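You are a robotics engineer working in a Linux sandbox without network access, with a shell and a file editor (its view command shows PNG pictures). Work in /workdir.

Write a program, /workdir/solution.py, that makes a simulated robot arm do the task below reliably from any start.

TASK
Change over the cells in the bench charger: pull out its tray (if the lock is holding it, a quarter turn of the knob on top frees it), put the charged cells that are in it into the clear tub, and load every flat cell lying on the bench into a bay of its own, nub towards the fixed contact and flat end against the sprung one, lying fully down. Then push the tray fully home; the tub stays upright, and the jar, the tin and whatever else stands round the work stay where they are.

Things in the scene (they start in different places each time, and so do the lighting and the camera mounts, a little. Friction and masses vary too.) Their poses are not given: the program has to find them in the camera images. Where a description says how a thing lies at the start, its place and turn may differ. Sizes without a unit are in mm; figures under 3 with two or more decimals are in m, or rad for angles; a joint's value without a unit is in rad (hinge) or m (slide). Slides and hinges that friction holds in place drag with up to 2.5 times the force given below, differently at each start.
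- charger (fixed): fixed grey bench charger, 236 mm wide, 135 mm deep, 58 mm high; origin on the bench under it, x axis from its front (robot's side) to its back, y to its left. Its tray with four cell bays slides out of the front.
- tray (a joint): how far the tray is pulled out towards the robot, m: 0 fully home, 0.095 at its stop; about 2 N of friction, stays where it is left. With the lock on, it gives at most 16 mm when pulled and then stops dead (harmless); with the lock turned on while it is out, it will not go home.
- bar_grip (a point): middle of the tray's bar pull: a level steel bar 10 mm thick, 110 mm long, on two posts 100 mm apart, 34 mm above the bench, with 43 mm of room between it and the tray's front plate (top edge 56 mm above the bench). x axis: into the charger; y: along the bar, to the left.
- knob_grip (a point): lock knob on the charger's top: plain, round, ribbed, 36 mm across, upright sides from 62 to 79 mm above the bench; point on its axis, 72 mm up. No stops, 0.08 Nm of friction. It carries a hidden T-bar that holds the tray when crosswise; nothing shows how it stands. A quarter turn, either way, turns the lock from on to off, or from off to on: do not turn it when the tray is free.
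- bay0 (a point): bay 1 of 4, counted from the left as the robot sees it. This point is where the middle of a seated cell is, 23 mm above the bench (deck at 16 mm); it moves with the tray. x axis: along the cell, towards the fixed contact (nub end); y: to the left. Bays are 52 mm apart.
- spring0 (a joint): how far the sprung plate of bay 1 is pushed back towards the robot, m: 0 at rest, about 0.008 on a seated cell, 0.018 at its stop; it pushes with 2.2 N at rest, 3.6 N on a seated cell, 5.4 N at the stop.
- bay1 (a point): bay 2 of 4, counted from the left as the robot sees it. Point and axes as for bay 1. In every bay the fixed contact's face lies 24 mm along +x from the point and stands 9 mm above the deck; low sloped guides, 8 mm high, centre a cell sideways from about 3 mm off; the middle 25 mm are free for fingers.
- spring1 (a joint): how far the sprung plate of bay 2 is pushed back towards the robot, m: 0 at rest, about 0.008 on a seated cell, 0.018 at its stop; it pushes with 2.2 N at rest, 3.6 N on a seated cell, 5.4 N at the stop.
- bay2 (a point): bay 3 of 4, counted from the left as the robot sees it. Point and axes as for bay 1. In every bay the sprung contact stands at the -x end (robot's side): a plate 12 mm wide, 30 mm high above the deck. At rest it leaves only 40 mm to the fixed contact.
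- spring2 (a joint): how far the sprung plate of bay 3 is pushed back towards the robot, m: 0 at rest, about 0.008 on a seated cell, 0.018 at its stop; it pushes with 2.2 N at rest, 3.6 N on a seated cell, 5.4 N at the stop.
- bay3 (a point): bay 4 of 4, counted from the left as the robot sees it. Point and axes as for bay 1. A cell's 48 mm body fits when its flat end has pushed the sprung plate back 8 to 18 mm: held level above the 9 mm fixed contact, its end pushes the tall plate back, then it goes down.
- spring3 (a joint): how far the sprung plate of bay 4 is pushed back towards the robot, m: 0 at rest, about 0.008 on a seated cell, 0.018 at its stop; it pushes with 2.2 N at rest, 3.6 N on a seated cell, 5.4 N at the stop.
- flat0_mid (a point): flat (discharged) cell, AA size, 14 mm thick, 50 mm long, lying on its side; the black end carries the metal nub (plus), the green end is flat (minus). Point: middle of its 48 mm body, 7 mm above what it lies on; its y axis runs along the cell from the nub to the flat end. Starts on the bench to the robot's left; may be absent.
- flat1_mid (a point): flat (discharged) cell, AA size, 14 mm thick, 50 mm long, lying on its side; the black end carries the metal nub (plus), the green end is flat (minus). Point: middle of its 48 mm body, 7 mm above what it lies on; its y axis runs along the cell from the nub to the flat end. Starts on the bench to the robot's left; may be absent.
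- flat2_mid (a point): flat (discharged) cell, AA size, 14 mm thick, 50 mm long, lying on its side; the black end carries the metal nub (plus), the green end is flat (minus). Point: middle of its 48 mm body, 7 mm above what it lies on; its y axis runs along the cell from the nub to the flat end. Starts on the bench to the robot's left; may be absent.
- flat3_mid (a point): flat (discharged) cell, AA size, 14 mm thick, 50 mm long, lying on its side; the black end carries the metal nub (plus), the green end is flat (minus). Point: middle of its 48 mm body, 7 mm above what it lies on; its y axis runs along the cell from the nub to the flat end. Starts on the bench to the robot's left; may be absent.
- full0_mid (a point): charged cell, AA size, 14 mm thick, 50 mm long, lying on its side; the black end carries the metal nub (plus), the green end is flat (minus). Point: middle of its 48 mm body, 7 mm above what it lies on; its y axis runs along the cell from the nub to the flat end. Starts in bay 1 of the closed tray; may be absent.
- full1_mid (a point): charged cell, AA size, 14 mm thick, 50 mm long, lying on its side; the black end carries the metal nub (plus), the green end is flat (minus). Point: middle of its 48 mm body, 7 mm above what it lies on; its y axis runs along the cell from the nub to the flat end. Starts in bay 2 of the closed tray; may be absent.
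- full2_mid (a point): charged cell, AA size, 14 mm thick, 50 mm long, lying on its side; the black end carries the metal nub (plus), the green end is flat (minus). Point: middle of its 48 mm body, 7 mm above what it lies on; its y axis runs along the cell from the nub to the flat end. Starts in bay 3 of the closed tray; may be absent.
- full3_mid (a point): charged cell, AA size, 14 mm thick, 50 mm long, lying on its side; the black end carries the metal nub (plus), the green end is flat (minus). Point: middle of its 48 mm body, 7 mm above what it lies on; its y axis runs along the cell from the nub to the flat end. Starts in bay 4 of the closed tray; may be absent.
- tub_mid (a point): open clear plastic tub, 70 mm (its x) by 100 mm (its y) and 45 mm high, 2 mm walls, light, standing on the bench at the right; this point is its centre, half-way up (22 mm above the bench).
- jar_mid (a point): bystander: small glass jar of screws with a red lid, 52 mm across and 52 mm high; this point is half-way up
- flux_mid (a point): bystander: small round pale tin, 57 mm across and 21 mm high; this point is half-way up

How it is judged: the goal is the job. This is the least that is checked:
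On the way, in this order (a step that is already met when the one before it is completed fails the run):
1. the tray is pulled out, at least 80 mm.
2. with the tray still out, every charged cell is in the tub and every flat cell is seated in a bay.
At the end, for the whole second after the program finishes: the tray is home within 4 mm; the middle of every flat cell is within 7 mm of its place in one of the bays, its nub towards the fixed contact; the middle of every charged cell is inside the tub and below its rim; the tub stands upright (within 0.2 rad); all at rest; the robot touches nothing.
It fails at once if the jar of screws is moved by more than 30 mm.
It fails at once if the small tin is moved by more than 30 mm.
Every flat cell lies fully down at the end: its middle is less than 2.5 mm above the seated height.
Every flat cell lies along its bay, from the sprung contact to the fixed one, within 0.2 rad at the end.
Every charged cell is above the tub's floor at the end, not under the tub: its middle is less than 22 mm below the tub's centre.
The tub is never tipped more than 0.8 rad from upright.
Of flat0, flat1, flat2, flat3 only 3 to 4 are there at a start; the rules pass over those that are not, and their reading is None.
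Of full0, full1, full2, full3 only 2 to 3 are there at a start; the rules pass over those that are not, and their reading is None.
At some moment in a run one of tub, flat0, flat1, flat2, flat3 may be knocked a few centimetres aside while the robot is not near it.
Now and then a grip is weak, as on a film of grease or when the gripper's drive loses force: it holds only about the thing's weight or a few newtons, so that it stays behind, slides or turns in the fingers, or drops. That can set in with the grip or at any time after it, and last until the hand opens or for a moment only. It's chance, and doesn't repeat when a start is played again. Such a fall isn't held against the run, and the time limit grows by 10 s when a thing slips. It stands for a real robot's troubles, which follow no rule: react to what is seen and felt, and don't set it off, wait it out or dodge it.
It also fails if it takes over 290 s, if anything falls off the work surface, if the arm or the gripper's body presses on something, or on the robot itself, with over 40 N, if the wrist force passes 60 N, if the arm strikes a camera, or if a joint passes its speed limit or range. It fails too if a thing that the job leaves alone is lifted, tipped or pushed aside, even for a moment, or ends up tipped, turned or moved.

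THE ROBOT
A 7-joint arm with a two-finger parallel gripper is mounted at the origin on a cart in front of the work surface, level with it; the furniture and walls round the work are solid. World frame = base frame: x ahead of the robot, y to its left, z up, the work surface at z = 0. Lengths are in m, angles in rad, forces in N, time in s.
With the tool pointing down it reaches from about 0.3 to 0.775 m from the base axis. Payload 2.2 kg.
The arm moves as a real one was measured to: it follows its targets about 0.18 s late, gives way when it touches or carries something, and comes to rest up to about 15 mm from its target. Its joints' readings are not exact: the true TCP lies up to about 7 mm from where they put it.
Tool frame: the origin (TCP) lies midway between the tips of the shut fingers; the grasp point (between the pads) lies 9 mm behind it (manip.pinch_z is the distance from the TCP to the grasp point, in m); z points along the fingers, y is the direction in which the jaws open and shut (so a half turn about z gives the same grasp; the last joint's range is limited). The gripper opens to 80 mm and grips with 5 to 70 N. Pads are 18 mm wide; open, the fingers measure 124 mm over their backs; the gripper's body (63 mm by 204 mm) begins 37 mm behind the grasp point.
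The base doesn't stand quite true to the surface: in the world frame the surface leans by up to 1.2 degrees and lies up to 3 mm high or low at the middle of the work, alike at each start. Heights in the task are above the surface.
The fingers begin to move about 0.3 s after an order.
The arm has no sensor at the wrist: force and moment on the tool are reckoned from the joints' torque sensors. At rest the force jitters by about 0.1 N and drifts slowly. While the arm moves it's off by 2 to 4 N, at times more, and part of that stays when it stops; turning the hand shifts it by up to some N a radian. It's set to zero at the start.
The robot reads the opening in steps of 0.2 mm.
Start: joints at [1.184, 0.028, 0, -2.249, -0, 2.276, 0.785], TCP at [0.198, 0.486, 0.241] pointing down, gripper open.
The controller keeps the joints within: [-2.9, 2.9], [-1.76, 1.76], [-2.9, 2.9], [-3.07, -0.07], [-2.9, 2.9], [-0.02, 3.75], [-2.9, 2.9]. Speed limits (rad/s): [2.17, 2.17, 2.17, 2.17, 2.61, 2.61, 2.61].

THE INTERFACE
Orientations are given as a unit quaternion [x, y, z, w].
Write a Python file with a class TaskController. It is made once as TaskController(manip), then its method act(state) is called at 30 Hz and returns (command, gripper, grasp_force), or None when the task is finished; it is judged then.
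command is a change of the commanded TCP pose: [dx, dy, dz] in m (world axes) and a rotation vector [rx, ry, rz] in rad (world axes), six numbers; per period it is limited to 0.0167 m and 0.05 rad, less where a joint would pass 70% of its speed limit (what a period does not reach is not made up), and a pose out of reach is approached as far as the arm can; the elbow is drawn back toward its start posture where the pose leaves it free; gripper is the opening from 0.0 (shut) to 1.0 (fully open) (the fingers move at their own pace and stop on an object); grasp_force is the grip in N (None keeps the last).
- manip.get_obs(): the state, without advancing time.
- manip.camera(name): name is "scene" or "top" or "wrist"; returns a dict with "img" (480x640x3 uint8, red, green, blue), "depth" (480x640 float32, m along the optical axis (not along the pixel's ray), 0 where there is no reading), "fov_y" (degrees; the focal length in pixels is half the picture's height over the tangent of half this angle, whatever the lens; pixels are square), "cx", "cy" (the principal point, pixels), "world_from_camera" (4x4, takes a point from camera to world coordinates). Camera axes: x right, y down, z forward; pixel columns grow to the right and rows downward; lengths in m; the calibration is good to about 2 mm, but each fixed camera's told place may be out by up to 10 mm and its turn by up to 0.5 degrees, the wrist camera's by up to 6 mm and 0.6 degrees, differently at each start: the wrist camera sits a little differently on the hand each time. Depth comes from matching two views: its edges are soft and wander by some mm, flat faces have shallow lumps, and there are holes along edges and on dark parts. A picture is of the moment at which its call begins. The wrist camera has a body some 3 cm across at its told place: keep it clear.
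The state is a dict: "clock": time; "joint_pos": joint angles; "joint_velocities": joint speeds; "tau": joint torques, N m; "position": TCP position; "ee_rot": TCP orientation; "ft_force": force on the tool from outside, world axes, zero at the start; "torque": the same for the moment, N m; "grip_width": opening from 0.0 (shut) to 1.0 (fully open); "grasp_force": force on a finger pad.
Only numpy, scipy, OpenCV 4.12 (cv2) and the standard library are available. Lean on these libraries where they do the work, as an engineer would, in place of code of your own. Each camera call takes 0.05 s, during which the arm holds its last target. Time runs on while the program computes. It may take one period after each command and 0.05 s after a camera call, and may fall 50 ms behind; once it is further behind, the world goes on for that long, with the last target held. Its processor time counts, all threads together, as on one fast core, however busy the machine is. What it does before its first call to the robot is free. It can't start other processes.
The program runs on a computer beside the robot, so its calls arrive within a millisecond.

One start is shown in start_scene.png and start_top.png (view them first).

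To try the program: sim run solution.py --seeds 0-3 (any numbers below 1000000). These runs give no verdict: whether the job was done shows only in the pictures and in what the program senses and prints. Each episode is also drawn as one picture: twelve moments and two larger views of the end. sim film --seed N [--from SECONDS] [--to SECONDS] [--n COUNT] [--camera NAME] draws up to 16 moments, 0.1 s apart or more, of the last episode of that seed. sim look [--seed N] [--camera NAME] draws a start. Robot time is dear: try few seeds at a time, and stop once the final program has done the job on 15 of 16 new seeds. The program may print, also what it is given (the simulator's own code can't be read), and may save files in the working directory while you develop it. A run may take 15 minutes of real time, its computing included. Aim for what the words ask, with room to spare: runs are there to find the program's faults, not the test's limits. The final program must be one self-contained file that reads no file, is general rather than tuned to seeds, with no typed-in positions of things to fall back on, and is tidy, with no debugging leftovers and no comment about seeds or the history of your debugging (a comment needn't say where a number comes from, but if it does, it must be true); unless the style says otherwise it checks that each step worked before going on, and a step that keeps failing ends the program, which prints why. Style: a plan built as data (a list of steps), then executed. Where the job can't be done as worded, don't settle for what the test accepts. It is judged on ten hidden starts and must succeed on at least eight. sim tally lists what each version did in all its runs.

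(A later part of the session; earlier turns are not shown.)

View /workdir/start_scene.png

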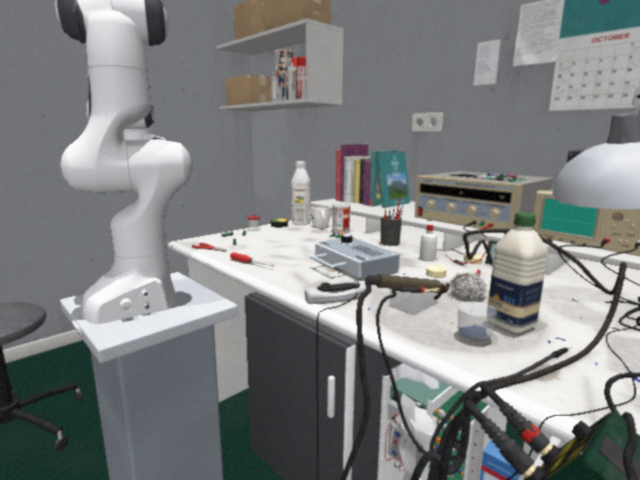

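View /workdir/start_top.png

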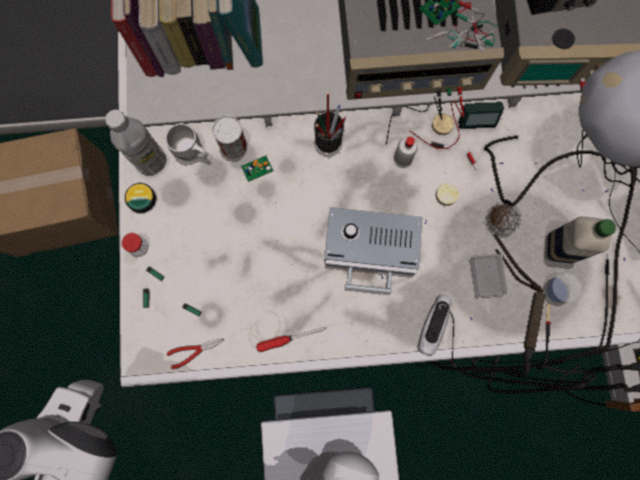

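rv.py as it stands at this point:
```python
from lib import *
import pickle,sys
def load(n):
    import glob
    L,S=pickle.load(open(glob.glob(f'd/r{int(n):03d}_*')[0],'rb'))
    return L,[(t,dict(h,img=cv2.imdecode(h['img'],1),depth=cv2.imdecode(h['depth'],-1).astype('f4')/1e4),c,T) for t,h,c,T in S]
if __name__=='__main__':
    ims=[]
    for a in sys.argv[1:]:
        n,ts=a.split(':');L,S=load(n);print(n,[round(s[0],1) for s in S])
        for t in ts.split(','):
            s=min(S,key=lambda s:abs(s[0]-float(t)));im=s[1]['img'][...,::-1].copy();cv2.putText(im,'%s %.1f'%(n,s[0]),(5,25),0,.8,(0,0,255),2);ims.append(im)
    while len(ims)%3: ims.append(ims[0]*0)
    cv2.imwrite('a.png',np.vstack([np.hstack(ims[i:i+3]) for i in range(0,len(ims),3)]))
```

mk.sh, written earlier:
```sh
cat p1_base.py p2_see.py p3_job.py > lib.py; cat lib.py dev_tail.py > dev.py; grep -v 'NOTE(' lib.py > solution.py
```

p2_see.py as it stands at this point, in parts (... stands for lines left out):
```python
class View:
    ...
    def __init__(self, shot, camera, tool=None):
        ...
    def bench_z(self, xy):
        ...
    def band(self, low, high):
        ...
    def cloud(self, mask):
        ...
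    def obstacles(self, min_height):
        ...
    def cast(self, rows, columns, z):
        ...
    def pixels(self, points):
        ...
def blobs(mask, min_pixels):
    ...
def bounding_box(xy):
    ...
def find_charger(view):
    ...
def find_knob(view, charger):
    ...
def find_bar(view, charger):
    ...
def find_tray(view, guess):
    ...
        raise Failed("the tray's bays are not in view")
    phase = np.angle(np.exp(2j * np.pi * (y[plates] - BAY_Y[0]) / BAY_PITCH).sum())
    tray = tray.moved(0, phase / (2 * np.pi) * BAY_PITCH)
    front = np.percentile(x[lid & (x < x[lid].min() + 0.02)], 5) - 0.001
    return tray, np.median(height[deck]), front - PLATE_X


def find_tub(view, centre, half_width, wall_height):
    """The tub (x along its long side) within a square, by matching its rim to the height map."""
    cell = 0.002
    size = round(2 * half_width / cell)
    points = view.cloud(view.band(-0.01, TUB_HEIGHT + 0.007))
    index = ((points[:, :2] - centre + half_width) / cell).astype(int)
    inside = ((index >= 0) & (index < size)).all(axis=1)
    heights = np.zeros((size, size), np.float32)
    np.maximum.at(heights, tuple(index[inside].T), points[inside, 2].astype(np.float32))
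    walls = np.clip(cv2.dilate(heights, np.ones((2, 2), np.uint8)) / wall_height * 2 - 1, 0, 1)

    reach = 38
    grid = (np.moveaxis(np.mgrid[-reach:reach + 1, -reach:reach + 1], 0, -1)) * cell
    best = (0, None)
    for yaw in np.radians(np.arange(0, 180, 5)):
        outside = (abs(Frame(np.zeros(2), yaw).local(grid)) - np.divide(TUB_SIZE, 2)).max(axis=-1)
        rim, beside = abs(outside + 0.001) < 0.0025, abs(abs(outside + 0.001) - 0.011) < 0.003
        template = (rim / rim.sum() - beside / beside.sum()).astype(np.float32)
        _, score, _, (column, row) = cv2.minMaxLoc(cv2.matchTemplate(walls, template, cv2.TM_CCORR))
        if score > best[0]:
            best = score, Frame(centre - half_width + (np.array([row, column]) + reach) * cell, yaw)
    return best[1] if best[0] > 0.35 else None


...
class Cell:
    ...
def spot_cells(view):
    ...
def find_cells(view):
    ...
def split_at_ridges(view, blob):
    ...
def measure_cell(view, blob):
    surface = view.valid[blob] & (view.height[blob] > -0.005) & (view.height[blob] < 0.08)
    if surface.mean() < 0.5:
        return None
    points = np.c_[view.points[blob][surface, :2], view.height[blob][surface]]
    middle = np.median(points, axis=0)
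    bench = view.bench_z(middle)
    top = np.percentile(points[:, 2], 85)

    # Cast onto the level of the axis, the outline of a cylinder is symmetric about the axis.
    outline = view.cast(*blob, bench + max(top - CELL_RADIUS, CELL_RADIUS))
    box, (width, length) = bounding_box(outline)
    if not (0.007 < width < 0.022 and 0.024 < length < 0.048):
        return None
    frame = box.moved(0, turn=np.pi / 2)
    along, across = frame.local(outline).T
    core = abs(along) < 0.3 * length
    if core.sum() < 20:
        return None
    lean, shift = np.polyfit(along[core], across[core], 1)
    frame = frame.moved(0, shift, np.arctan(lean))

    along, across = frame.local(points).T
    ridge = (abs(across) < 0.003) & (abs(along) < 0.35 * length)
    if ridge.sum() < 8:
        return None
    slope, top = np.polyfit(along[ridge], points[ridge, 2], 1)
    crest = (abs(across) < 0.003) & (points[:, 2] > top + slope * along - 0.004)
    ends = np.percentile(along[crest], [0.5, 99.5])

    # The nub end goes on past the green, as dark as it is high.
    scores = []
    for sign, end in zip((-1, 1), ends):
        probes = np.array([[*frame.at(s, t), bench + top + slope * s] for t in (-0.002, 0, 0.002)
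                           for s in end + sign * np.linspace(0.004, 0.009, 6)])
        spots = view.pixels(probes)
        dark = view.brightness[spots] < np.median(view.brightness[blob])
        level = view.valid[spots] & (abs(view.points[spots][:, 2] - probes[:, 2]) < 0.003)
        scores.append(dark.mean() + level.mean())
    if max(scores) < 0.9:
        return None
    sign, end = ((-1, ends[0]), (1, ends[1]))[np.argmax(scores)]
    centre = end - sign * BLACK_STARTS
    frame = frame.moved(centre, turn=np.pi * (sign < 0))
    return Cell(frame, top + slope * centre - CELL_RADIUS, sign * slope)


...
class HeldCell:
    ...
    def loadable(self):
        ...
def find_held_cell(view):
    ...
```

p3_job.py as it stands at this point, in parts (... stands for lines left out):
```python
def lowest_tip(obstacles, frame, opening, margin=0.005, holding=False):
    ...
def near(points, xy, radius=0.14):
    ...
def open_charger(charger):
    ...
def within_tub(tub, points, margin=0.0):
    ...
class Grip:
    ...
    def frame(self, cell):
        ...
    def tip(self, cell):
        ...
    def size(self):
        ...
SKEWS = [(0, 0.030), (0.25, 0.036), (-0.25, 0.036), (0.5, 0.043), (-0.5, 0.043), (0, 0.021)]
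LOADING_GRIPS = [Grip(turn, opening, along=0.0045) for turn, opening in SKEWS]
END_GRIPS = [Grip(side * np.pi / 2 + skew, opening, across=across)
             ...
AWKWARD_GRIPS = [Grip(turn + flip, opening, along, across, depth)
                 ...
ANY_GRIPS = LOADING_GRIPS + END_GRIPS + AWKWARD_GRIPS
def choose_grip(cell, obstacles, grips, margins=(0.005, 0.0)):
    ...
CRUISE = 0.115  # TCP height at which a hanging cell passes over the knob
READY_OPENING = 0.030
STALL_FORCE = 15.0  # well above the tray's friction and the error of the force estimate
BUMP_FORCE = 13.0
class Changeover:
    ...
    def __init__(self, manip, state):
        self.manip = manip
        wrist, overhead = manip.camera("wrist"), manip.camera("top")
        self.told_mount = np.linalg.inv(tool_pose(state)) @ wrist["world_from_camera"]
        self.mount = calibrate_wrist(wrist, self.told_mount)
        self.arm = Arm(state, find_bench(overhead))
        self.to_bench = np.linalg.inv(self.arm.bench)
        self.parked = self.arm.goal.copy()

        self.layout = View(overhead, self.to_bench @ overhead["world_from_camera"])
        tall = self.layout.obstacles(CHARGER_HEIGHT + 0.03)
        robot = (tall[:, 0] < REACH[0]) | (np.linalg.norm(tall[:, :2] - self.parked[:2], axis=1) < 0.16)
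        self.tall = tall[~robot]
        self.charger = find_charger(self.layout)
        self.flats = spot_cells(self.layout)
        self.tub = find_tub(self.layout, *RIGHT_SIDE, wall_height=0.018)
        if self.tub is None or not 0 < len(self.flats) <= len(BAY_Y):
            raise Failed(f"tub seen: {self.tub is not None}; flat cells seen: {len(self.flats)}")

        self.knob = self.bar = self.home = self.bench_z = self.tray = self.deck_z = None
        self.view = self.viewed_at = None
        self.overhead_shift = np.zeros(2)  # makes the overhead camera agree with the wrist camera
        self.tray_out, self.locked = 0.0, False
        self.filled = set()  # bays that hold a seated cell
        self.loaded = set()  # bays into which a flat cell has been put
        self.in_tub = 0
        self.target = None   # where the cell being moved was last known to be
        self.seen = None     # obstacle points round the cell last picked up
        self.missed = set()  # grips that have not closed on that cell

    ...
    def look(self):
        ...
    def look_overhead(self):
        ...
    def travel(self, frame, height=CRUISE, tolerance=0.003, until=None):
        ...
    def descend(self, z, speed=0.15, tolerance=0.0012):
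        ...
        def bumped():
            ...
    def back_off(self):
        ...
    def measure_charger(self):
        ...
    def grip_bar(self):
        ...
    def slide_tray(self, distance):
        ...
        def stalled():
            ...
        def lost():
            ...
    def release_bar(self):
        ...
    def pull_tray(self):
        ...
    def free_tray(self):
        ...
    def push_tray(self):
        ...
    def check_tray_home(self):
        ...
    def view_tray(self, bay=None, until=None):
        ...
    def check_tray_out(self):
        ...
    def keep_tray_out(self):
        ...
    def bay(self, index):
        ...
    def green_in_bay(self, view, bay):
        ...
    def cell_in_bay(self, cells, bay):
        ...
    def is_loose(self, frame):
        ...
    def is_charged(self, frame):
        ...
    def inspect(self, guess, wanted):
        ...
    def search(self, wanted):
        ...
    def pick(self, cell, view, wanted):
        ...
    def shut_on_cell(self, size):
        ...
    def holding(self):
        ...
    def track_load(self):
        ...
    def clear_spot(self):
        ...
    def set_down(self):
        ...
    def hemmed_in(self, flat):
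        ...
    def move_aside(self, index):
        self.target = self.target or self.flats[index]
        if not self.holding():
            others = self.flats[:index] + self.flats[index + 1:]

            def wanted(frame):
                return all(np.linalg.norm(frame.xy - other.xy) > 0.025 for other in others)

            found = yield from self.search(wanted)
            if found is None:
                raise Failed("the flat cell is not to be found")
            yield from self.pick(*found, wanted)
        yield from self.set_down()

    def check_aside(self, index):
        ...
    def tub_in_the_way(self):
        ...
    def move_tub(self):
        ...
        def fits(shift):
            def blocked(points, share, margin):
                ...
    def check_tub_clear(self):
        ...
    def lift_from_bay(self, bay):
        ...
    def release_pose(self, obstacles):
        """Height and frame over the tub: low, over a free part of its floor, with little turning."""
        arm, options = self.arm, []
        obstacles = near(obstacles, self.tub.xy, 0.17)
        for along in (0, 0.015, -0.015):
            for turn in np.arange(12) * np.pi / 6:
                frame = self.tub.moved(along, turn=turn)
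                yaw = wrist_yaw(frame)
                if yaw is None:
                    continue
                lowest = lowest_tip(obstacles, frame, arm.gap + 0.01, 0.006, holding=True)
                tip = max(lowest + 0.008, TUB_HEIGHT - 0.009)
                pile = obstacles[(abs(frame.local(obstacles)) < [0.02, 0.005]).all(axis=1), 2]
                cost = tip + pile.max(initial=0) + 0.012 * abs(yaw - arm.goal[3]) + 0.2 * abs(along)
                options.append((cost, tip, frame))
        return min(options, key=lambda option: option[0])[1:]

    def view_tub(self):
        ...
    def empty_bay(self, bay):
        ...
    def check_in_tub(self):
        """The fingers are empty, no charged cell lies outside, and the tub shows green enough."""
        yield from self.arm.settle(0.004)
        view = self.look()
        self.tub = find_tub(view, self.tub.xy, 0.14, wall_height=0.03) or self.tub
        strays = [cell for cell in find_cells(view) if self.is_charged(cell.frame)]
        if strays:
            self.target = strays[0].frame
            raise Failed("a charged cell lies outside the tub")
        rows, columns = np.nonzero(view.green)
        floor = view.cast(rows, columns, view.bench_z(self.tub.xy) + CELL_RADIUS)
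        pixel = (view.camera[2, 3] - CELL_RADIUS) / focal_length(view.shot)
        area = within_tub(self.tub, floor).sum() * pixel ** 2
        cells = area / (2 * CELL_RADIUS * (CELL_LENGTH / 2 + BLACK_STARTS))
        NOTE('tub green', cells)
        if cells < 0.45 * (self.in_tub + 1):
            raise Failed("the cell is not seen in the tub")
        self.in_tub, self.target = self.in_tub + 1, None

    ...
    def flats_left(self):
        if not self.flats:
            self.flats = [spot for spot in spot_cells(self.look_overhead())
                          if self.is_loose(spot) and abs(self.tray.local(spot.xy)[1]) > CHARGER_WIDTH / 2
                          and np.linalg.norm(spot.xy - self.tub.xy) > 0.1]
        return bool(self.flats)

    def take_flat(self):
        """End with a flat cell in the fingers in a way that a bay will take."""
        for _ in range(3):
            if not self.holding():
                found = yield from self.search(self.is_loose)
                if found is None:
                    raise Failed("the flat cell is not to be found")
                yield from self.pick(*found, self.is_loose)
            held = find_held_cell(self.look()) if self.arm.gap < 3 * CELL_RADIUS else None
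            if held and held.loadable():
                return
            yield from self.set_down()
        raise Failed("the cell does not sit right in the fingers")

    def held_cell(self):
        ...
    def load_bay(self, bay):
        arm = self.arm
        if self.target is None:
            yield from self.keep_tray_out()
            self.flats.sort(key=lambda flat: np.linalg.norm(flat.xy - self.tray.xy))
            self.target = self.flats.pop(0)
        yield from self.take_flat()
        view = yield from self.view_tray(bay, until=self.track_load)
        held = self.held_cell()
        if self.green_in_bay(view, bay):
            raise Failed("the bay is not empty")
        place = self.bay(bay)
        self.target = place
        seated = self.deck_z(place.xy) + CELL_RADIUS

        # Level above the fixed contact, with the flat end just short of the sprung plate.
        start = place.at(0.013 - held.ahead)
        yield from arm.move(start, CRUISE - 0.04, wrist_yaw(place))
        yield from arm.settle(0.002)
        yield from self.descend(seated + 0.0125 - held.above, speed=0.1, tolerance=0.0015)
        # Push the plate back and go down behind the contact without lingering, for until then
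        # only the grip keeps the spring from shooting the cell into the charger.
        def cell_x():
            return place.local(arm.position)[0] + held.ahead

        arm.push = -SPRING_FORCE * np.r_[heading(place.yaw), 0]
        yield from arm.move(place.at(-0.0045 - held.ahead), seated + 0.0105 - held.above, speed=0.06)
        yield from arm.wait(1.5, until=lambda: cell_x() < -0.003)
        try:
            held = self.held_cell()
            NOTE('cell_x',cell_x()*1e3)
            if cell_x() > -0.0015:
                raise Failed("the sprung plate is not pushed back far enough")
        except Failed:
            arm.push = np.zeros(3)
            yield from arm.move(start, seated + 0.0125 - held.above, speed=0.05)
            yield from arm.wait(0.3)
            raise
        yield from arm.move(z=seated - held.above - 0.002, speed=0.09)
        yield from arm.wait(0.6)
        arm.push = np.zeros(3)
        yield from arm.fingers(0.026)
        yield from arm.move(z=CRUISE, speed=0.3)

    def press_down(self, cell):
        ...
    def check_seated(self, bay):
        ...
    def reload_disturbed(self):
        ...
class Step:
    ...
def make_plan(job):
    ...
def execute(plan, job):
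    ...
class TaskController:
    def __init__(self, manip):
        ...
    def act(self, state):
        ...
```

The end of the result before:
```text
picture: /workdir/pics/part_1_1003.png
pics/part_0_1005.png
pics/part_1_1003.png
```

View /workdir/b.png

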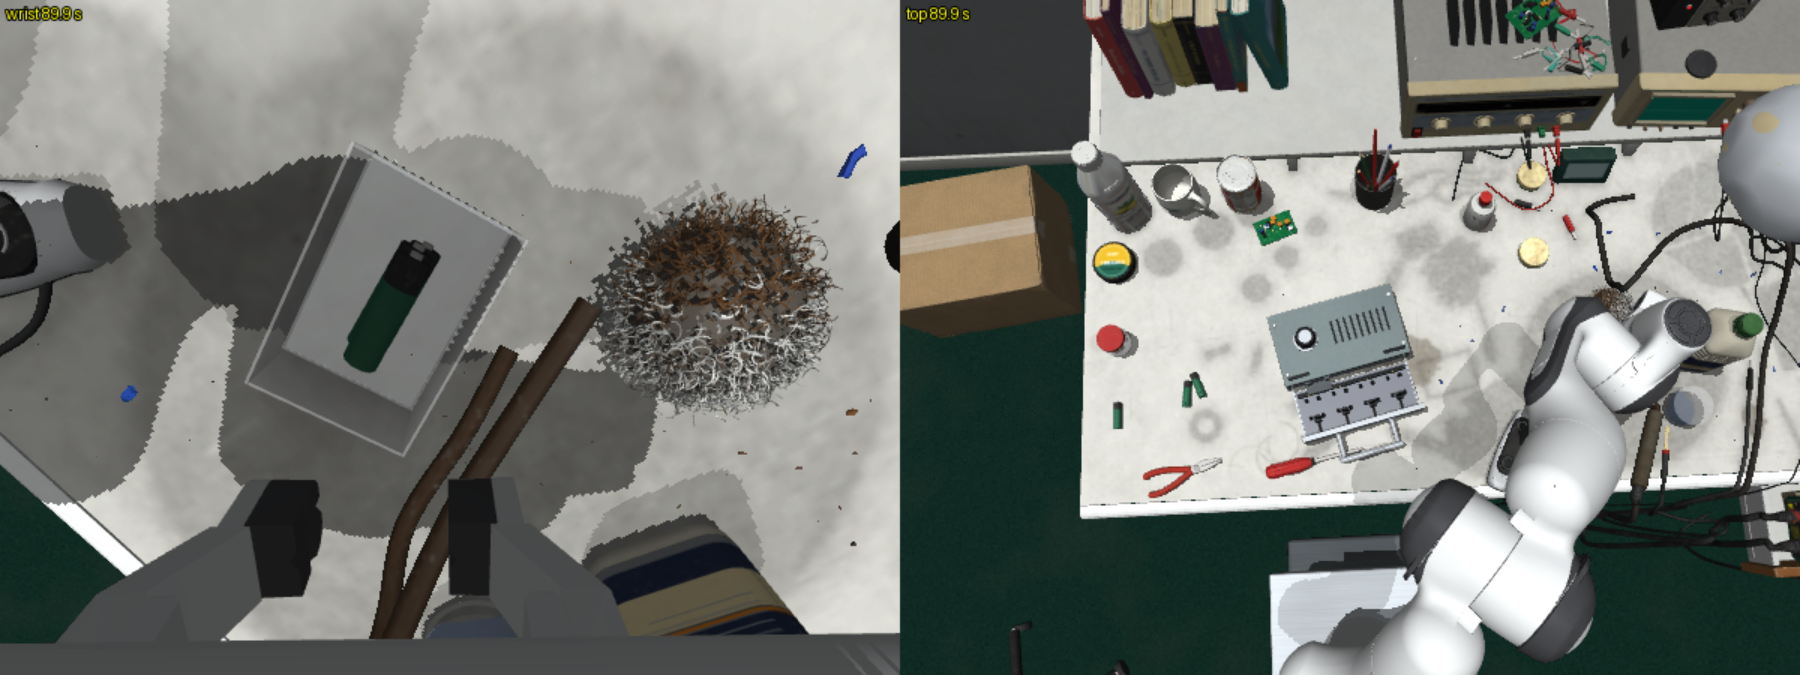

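```bash
cd /workdir; cp lib.py lib_old.py; python3 - <<'E'
def rep(a,b,n=1):
    global s
    assert s.count(a)>=1,a
    s=s.replace(a,b)
s=open('p2_see.py').read()
rep("    # The nub end goes on past the green, as dark as it is high.\n","    # At the nub end the cell goes on past the green. Its darkness counts for less than its\n    # height, because shadows and the black sprung plate are dark too.\n")
rep('''        dark = view.brightness[spots] < np.median(view.brightness[blob])
        level = view.valid[spots] & (abs(view.points[spots][:, 2] - probes[:, 2]) < 0.003)
        scores.append(dark.mean() + level.mean())
''','''        dark = view.brightness[spots] < np.median(view.brightness[blob])
        level = abs(view.points[spots][:, 2] - probes[:, 2]) < 0.003
        scores.append(np.where(view.valid[spots], level, 0.5).mean() + 0.25 * dark.mean())
''')
rep("    if max(scores) < 0.9:","    NOTE('scores',scores) if 0 else SC.append(np.round(scores,2))  # NOTE(\n    if max(scores) < 0.5:")
open('p2_see.py','w').write(s)
s=open('p3_job.py').read()
rep("        self.in_tub = 0\n","        self.in_tub = 0\n        self.pile = np.empty((0, 3))  # points on the cells in the tub, in the tub's frame\n")
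rep('''        obstacles = near(obstacles, self.tub.xy, 0.17)
''','''        # The held cell hides the tub's floor, so the pile comes from the look after the last release.
        pile = np.c_[self.tub.xy + self.pile[:, :2] @ self.tub.axes(), self.pile[:, 2]]
        obstacles = np.vstack([near(obstacles, self.tub.xy, 0.17), pile])
''')
rep('''                pile = obstacles[(abs(frame.local(obstacles)) < [0.02, 0.005]).all(axis=1), 2]
                cost = tip + pile.max(initial=0) + 0.012 * abs(yaw - arm.goal[3]) + 0.2 * abs(along)
''','''                below = obstacles[(abs(frame.local(obstacles)) < [0.026, 0.007]).all(axis=1), 2]
                cost = tip + 3 * below.max(initial=0) + 0.012 * abs(yaw - arm.goal[3]) + 0.2 * abs(along)
''')
rep("(0, 0.015, -0.015)","(0, 0.018, -0.018)")
a=s.index("        rows, columns = np.nonzero(view.green)");b=s.index("        NOTE('tub green'")
s=s[:a]+'''        points = view.obstacles(0.009)
        points = points[within_tub(self.tub, points, -0.007) & (points[:, 2] < TUB_HEIGHT + 0.005)]
        self.pile = np.c_[self.tub.local(points), points[:, 2]]

        rows, columns = np.nonzero(view.green)
        floor = view.cast(rows, columns, view.bench_z(self.tub.xy) + CELL_RADIUS)
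        layers = np.clip(np.round(view.height[rows, columns] / (2 * CELL_RADIUS)), 1, 3)
        pixel = (view.camera[2, 3] - CELL_RADIUS) / focal_length(view.shot)
        area = layers[within_tub(self.tub, floor)].sum() * pixel ** 2
        cells = area / (2 * CELL_RADIUS * (CELL_LENGTH / 2 + BLACK_STARTS))
'''+s[b:]
rep("        layers = np.clip(np.round(view.height[rows, columns] / (2 * CELL_RADIUS)), 1, 3)\n","        height = np.where(view.valid[rows, columns], view.height[rows, columns], 0)\n        layers = np.clip(np.round(height / (2 * CELL_RADIUS)), 1, 3)  # cells may lie on one another\n")
rep("if cells < 0.45 * (self.in_tub + 1):","if cells < 0.4 * (self.in_tub + 1):")
rep('''    def take_flat(self):
        """End with a flat cell in the fingers in a way that a bay will take."""''','''    def take_flat(self, bay):
        """Get a flat cell into the fingers in a way that a bay will take. False if it is in the bay."""''')
rep('''                    raise Failed("the flat cell is not to be found")
                yield from self.pick(*found, self.is_loose)''','''                    raise Failed("the flat cell is not to be found")
                cell, view = found
                if self.cell_in_bay([cell], bay) and cell.height < DECK_HEIGHT + CELL_RADIUS + 0.002:
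                    return False
                yield from self.pick(cell, view, self.is_loose)''')
rep("            if held and held.loadable():\n                return\n","            if held and held.loadable():\n                return True\n")
rep("        yield from self.take_flat()\n","        if not (yield from self.take_flat(bay)):\n            return\n")
open('p3_job.py','w').write(s)
s=open('p2_see.py').read()
rep("best = score, Frame(centre - half_width + (np.array([row, column]) + reach) * cell, yaw)","best = score, Frame(centre - half_width + (np.array([row, column]) + reach) * cell, yaw)")
s+="SC=[]  # NOTE(\n"
open('p2_see.py','w').write(s)
E
grep -n "def find_tub" -A26 p2_see.py
```

```text
133:def find_tub(view, centre, half_width, wall_height):
134-    """The tub (x along its long side) within a square, by matching its rim to the height map."""
135-    cell = 0.002
136-    size = round(2 * half_width / cell)
137-    points = view.cloud(view.band(-0.01, TUB_HEIGHT + 0.007))
138-    index = ((points[:, :2] - centre + half_width) / cell).astype(int)
139-    inside = ((index >= 0) & (index < size)).all(axis=1)
140-    heights = np.zeros((size, size), np.float32)
141-    np.maximum.at(heights, tuple(index[inside].T), points[inside, 2].astype(np.float32))
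142-    walls = np.clip(cv2.dilate(heights, np.ones((2, 2), np.uint8)) / wall_height * 2 - 1, 0, 1)
143-
144-    reach = 38
145-    grid = (np.moveaxis(np.mgrid[-reach:reach + 1, -reach:reach + 1], 0, -1)) * cell
146-    best = (0, None)
147-    for yaw in np.radians(np.arange(0, 180, 5)):
148-        outside = (abs(Frame(np.zeros(2), yaw).local(grid)) - np.divide(TUB_SIZE, 2)).max(axis=-1)
149-        rim, beside = abs(outside + 0.001) < 0.0025, abs(abs(outside + 0.001) - 0.011) < 0.003
150-        template = (rim / rim.sum() - beside / beside.sum()).astype(np.float32)
151-        _, score, _, (column, row) = cv2.minMaxLoc(cv2.matchTemplate(walls, template, cv2.TM_CCORR))
152-        if score > best[0]:
153-            best = score, Frame(centre - half_width + (np.array([row, column]) + reach) * cell, yaw)
154-    return best[1] if best[0] > 0.35 else None
155-
156-
157-@dataclass
158-class Cell:
159-    """A cell that lies in view: its middle, with x towards the nub, and how its axis lies."""
```

```bash
cd /workdir; python3 - <<'E'
def rep(a,b,n=1):
    global s
    assert s.count(a)>=1,a
    s=s.replace(a,b)
s=open('p3_job.py').read()
rep("in the tub, in the tub's frame","in the tub, counted from its centre")
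rep('''        pile = np.c_[self.tub.xy + self.pile[:, :2] @ self.tub.axes(), self.pile[:, 2]]
        obstacles = np.vstack([near(obstacles, self.tub.xy, 0.17), pile])''','''        obstacles = np.vstack([near(obstacles, self.tub.xy, 0.17), self.pile + [*self.tub.xy, 0]])''')
rep("self.pile = np.c_[self.tub.local(points), points[:, 2]]","self.pile = points - [*self.tub.xy, 0]")
open('p3_job.py','w').write(s)
E
sh mk.sh; sim run dev.py --seeds 1003,1005,1004 | grep -v -e ' 0.0 choose'
cat > t5.py <<'E'
from rv import *
import lib,lib_old,glob
np.set_printoptions(precision=2,suppress=True,linewidth=200)
n=0;A=[]
for f in sorted(glob.glob('d/r0*')):
    r=int(f[3:6])
    for s in load(r)[1]:
        if s[3] is None: continue
        v=View(*s[1:]);lib.SC.clear();a=find_cells(v);b=lib_old.find_cells(v);n+=len(a);sc=list(lib.SC);A+=[np.sort(x) for x in sc if max(x)>=.5]
        flips=[c for c in a if any(np.linalg.norm(c.frame.xy-o.frame.xy)<.02 and abs(wrap(c.frame.yaw-o.frame.yaw))>2 for o in b) and not any(np.linalg.norm(c.frame.xy-o.frame.xy)<.002 for o in b)]
        if flips or len(a)!=len(b) or any(max(x)>=.5 and np.ptp(x)<.3 for x in sc): print(r,round(s[0],1),'y %.2f'%s[3][1,3],len(a),len(b),len(flips),*sc)
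A=np.array(A);print(n,np.percentile(A[:,1],[1,5,50]),np.percentile(A[:,0],[50,95,99]))
E
python3 t5.py
```

```text
seed 1003: ran (132.29 s, 0.23 s of it while the program computed)
  peaks (forces smoothed over 0.04 s; joint_speed as a share of its limit): {'wrist_N': 22.32, 'joint_speed': 0.53}
  printed:
      2.5 s  done: measure the charger
     13.1 s  done: pull the tray out
          21.5 release 0.038 [0. 0.] 0.0
          25.2 tub green 0.825
     25.2 s  done: move the charged cell from bay 4 to the tub
          34.8 release 0.037 [0. 0.] 0.0
          38.5 tub green 2.211
     38.5 s  done: move the charged cell from bay 3 to the tub
          48.3 release 0.043 [0. 0.] 0.0
          52.0 tub green 3.549
     52.0 s  done: move the charged cell from bay 2 to the tub
          54.9 choose_grip Grip(turn=1.5707963267948966, opening=0.068, along=0.0, across=0, depth=0.005)
          56.9 choose_grip Grip(turn=1.5707963267948966, opening=0.068, along=0.0, across=0, depth=0.005)
          66.7 choose_grip Grip(turn=0, opening=0.03, along=0.0045, across=0.0, depth=0.005)
          69.0 choose_grip Grip(turn=0, opening=0.03, along=0.0045, across=0.0, depth=0.005)
     73.5 s  load a flat cell into bay 4, try 1: the cell did not come up with the hand
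          74.7 choose_grip Grip(turn=0, opening=0.03, along=0.0045, across=0.0, depth=0.005)
          79.2 find_held_cell -6.3 3.6 0.014 True
          81.1 find_held_cell -5.9 3.6 0.015 True
          85.1 find_held_cell -6.2 3.6 0.013 True
          85.1 cell_x -3.524
          88.3 seated [ 0.48 -0.19] 0.176 0.0
     88.3 s  done: load a flat cell into bay 4
          90.2 choose_grip Grip(turn=0, opening=0.03, along=0.0045, across=0.0, depth=0.005)
          94.7 find_held_cell -7.6 4.1 0.010 True
          96.3 find_held_cell -7.4 4.2 0.011 True
          100.0 find_held_cell -7.4 4.2 0.014 True
          100.0 cell_x -3.054
          103.3 seated [ 0.58 -0.37] 0.04 -0.005
    103.3 s  done: load a flat cell into bay 3
          105.5 choose_grip Grip(turn=0, opening=0.03, along=0.0045, across=0.0, depth=0.005)
          110.2 find_held_cell -6.5 3.6 0.020 True
          112.1 find_held_cell -6.3 3.7 0.020 True
          116.2 find_held_cell -6.2 3.7 0.013 True
          116.2 cell_x -2.945
          119.4 seated [ 0.53 -1.08] -0.021 -0.002
    119.4 s  done: load a flat cell into bay 2
    120.3 s  done: look over the loaded bays
    130.7 s  done: push the tray home
    d/r018_804.pkl out 0.1
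seed 1005: ran (105.15 s, 0.15 s of it while the program computed)
  peaks (forces smoothed over 0.04 s; joint_speed as a share of its limit): {'wrist_N': 23.64, 'joint_speed': 0.58}
  printed:
      2.5 s  done: measure the charger
     13.1 s  done: pull the tray out
          22.0 release 0.039 [0. 0.] -0.524
          25.8 tub green 0.852
     25.8 s  done: move the charged cell from bay 3 to the tub
          36.6 release 0.037 [0.02 0.  ] -0.524
          40.5 tub green 1.705
     40.5 s  done: move the charged cell from bay 1 to the tub
          44.8 choose_grip Grip(turn=-0.25, opening=0.036, along=0.0045, across=0.0, depth=0.005)
          49.6 find_held_cell -6.2 3.6 0.030 True
          51.9 find_held_cell -6.3 3.7 0.031 True
          55.6 find_held_cell -6.4 3.7 0.028 True
          55.6 cell_x -3.257
          59.7 seated [0.82 0.18] 0.107 0.006
     59.7 s  done: load a flat cell into bay 4
          62.1 choose_grip Grip(turn=0.5, opening=0.043, along=0.0045, across=0.0, depth=0.005)
          67.2 find_held_cell -5.4 3.7 0.027 True
          69.1 find_held_cell -5.1 3.8 0.027 True
          73.0 find_held_cell -5.1 3.8 0.027 True
          73.0 cell_x -3.059
          76.2 seated [ 1.19 -0.91] -0.008 0.0
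     76.2 s  done: load a flat cell into bay 3
          78.2 choose_grip Grip(turn=0, opening=0.03, along=0.0045, across=0.0, depth=0.005)
          82.7 find_held_cell -5.1 4.5 0.018 True
          84.9 find_held_cell -5.0 4.5 0.022 True
          88.8 find_held_cell -5.1 4.5 0.019 True
          88.8 cell_x -3.193
          92.1 seated [ 0.78 -0.98] -0.014 -0.001
     92.1 s  done: load a flat cell into bay 2
     93.0 s  done: look over the loaded bays
    103.7 s  done: push the tray home
    d/r017_805.pkl out -0.6
seed 1004: ran (154.92 s, 0.25 s of it while the program computed)
  peaks (forces smoothed over 0.04 s; joint_speed as a share of its limit): {'wrist_N': 29.81, 'joint_speed': 0.61}
  printed:
      2.6 s  done: measure the charger
     11.1 s  pull the tray out, try 1: the lock holds the tray
     32.1 s  done: pull the tray out
          40.2 release 0.036 [0. 0.] -1.571
          44.0 tub green 0.903
     44.0 s  done: move the charged cell from bay 3 to the tub
          52.7 release 0.038 [ 0.02 -0.  ] -1.571
          56.5 tub green 1.823
     56.5 s  done: move the charged cell from bay 2 to the tub
          65.7 release 0.037 [-0.02  0.  ] -1.571
          69.5 tub green 2.626
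     69.5 s  done: move the charged cell from bay 1 to the tub
          71.6 choose_grip Grip(turn=-0.25, opening=0.036, along=0.0045, across=0.0, depth=0.005)
          76.0 find_held_cell -5.4 4.2 0.005 True
          78.5 find_held_cell -5.5 4.3 0.007 True
          82.3 find_held_cell -5.5 4.3 0.006 True
          82.3 cell_x -3.08
          85.8 seated [ 0.73 -0.17] 0.102 0.001
     85.8 s  done: load a flat cell into bay 4
          88.1 choose_grip Grip(turn=0, opening=0.03, along=0.0045, across=0.0, depth=0.005)
          92.4 find_held_cell -5.9 4.5 0.003 True
          94.6 find_held_cell -5.8 4.6 0.005 True
          98.2 find_held_cell -3.9 4.6 0.008 True
          98.2 cell_x -1.248
     99.2 s  load a flat cell into bay 3, try 1: the sprung plate is not pushed back far enough
          100.3 find_held_cell -3.8 4.6 0.007 True
          101.4 find_held_cell -3.9 4.6 0.009 True
          105.2 find_held_cell -3.8 4.6 0.007 True
          105.2 cell_x -2.95
          108.8 seated [ 0.81 -0.48] 0.027 0.0
    108.8 s  done: load a flat cell into bay 3
          110.4 choose_grip Grip(turn=0, opening=0.03, along=0.0045, across=0.0, depth=0.005)
          114.9 find_held_cell -4.8 4.3 0.012 True
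          116.5 find_held_cell -4.5 4.3 0.011 True
          120.5 find_held_cell -4.8 4.3 0.008 True
          120.5 cell_x -3.278
          124.0 seated [ 0.91 -0.52] -0.029 0.0
    124.0 s  done: load a flat cell into bay 2
          125.9 choose_grip Grip(turn=0, opening=0.03, along=0.0045, across=0.0, depth=0.005)
          127.3 choose_grip Grip(turn=0, opening=0.03, along=0.0045, across=0.0, depth=0.005)
          131.8 find_held_cell -5.6 4.1 0.015 True
          134.3 find_held_cell -5.4 4.2 0.015 True
          138.1 find_held_cell -5.5 4.2 0.014 True
          138.1 cell_x -3.195
          141.8 seated [ 0.96 -1.22] 0.029 0.003
    141.8 s  done: load a flat cell into bay 1
    142.9 s  done: look over the loaded bays
    153.3 s  done: push the tray home
    d/r019_807.pkl out 0.0
seed 1003 drawn, picture: /workdir/pics/film_74_1003.png
seed 1004 drawn, picture: /workdir/pics/film_74_1004.png
seed 1005 drawn, picture: /workdir/pics/film_74_1005.png
3 run
0 45.0 y 0.11 2 1 0 [0. 0.] [1.25 0.  ] [0.35 0.5 ]
0 134.6 y 0.02 2 1 0 [0.18 0.72] [0.25 0.08] [0.28 0.58]
1 57.2 y -0.09 3 3 1 [0.25 1.25] [0.6  0.25] [0.75 0.15]
1 84.5 y -0.04 3 2 0 [0.28 1.25] [0.25 1.25] [0.5  0.33]
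1 114.9 y -0.05 5 5 1 [0.33 1.25] [0.25 1.25] [0.25 1.25] [0.25 1.25] [0.62 0.29]
2 39.1 y -0.48 1 2 0 [0.64 0.11] [0.25 0.17]
2 66.9 y 0.26 2 2 0 [0.   1.07] [0.86 0.72]
2 109.7 y 0.35 2 2 0 [1.22 1.17] [1.22 0.03]
3 19.1 y 0.15 2 2 0 [1.08 0.  ] [0.83 0.69]
3 37.6 y 0.05 2 2 1 [1.25 0.03] [0.42 0.65]
3 112.1 y 0.13 2 1 0 [0.54 0.  ] [1.22 0.  ]
3 146.3 y 0.27 1 1 0 [0.79 0.51]
5 59.0 y -0.03 2 2 0 [0.96 1.17] [1.25 0.56]
5 71.3 y -0.03 2 2 1 [1.25 0.44] [0.62 0.61]
7 4.8 y 0.14 2 1 0 [1.25 0.  ] [0.67 0.  ]
7 9.4 y 0.16 1 0 0 [0.5  0.01]
7 10.3 y 0.23 1 0 0 [0.83 0.  ]
7 14.4 y 0.21 2 1 0 [1.25 0.  ] [0.86 0.01]
7 90.3 y 0.31 2 2 0 [1.11 1.04] [1.22 0.  ]
7 94.9 y 0.30 1 1 0 [1.12 1.04]
7 108.6 y 0.40 2 1 0 [1.25 0.03] [0.   0.54]
9 44.7 y -0.04 1 1 1 [0.42 0.97]
10 111.5 y 0.30 1 0 0 [0.22 0.5 ]
11 83.8 y -0.16 1 0 0 [0.  0.5]
11 111.4 y 0.26 2 2 0 [1.25 0.  ] [0.64 0.61]
11 116.4 y 0.24 2 2 0 [1.25 0.  ] [0.86 0.71]
11 165.3 y -0.09 1 0 0 [0.5  0.67] [0.07 0.  ]
12 22.2 y -0.06 2 2 1 [0.36 1.19] [0.39 1.  ]
12 34.1 y -0.04 1 1 1 [0.25 1.  ]
12 65.0 y 0.30 2 2 0 [0.   1.19] [0.61 0.33]
13 55.2 y -0.02 2 1 0 [1.25 0.25] [0.83 0.5 ]
13 92.9 y 0.30 2 1 0 [1.06 0.  ] [0.17 0.5 ]
14 64.0 y -0.13 2 3 0 [0.   1.25] [0.25 0.11] [1.25 0.  ]
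14 93.4 y -0.19 2 1 0 [0.69 0.  ] [1.25 0.  ]
14 95.0 y -0.15 2 2 1 [0.42 0.86] [1.25 0.  ]
14 98.8 y -0.19 1 1 0 [0.97 0.72]
14 114.2 y -0.10 2 3 0 [0.   0.06] [1.25 0.21] [0.47 0.  ] [1.25 0.  ]
14 134.1 y 0.13 1 0 0 [0.06 0.44] [0.61 0.5 ]
14 171.7 y -0.09 3 4 0 [1.25 0.25] [1.25 0.28] [0.25 0.  ] [1.25 0.  ]
14 179.2 y -0.09 4 5 0 [1.25 0.25] [1.25 0.25] [1.25 0.25] [0.25 0.  ] [1.25 0.03]
14 188.6 y -0.06 3 4 0 [1.25 0.24] [1.25 0.25] [1.25 0.33] [0.28 0.  ]
14 196.4 y -0.06 4 5 0 [1.25 0.25] [1.25 0.25] [1.25 0.25] [1.25 0.29] [0.28 0.03]
15 28.4 y -0.04 1 1 1 [0.31 1.  ]
16 54.9 y -0.05 3 2 0 [0.25 1.17] [0.28 1.25] [0.89 0.  ]
16 101.9 y -0.11 3 1 0 [0.47 1.25] [0.18 0.53] [0.72 0.36]
16 110.6 y -0.08 1 2 0 [0.31 1.22] [0.43 0.17]
16 118.0 y -0.08 2 3 0 [0.25 1.17] [0.25 1.25] [0.44 0.11]
16 142.9 y -0.05 3 5 0 [0.25 1.25] [0.31 1.22] [0.31 1.19] [0.06 0.25] [0.08 0.33]
17 13.1 y -0.02 2 2 1 [0.44 1.25] [0.25 1.  ]
17 13.9 y -0.04 2 2 1 [0.44 1.25] [0.28 1.  ]
17 28.5 y 0.03 1 1 1 [0.25 1.  ]
17 44.8 y 0.20 2 2 0 [1.25 0.25] [0.94 0.68]
17 59.7 y -0.07 1 1 1 [0.36 1.  ]
17 76.2 y -0.04 2 2 1 [0.33 1.08] [0.42 1.  ]
17 92.1 y -0.00 3 3 1 [0.31 1.  ] [0.36 1.08] [0.25 1.25]
17 93.0 y -0.02 3 3 1 [0.31 1.  ] [0.25 1.08] [0.25 1.25]
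18 13.1 y -0.02 3 3 2 [0.25 1.  ] [0.25 1.25] [0.44 1.  ]
18 14.0 y -0.06 3 3 1 [0.5  1.25] [0.25 1.  ] [0.54 1.25]
18 88.3 y -0.06 1 1 1 [0.36 1.  ]
18 96.3 y -0.03 1 1 1 [0.28 0.97]
18 103.3 y -0.03 2 2 1 [0.25 1.22] [0.31 1.  ]
18 112.1 y -0.00 2 2 1 [0.31 1.11] [0.31 1.  ]
18 119.4 y -0.00 3 3 1 [0.25 1.08] [0.28 1.25] [0.33 1.  ]
18 120.3 y -0.02 3 3 2 [0.47 0.97] [0.36 0.97] [0.33 1.25]
19 58.0 y -0.00 2 2 1 [0.44 0.61] [0.25 1.24]
861 [0.56 0.81 1.25] [0.25 0.53 0.75]
```

```bash
cd /workdir; cat > t6.py <<'E'
from rv import *
import lib
ims=[]
for r,t in [(2,109.7),(7,90.3),(2,66.9),(3,146.3),(14,98.8),(17,44.8),(19,58),(11,111.4),(16,101.9),(5,59),(12,65),(1,57.2)]:
    s=min(load(r)[1],key=lambda s:abs(s[0]-t));v=View(*s[1:]);im=s[1]['img'][...,::-1].copy()
    cv2.drawContours(im,cv2.findContours(v.green.astype('u1'),cv2.RETR_LIST,cv2.CHAIN_APPROX_NONE)[0],-1,(0,255,255))
    for c in find_cells(v):
        rr,cc=v.pixels(np.array([[*c.frame.at(a),v.bench_z(c.frame.xy)+c.height+.007] for a in(-.024,.024)]));cv2.arrowedLine(im,(int(cc[0]),int(rr[0])),(int(cc[1]),int(rr[1])),(0,0,255),1)
    cv2.putText(im,'%d %.1f'%(r,t),(5,25),0,.8,(0,0,255),2);ims.append(im)
cv2.imwrite('a.png',np.vstack([np.hstack(ims[i:i+3]) for i in range(0,12,3)]))
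E
python3 t6.py
```

View /workdir/a.png

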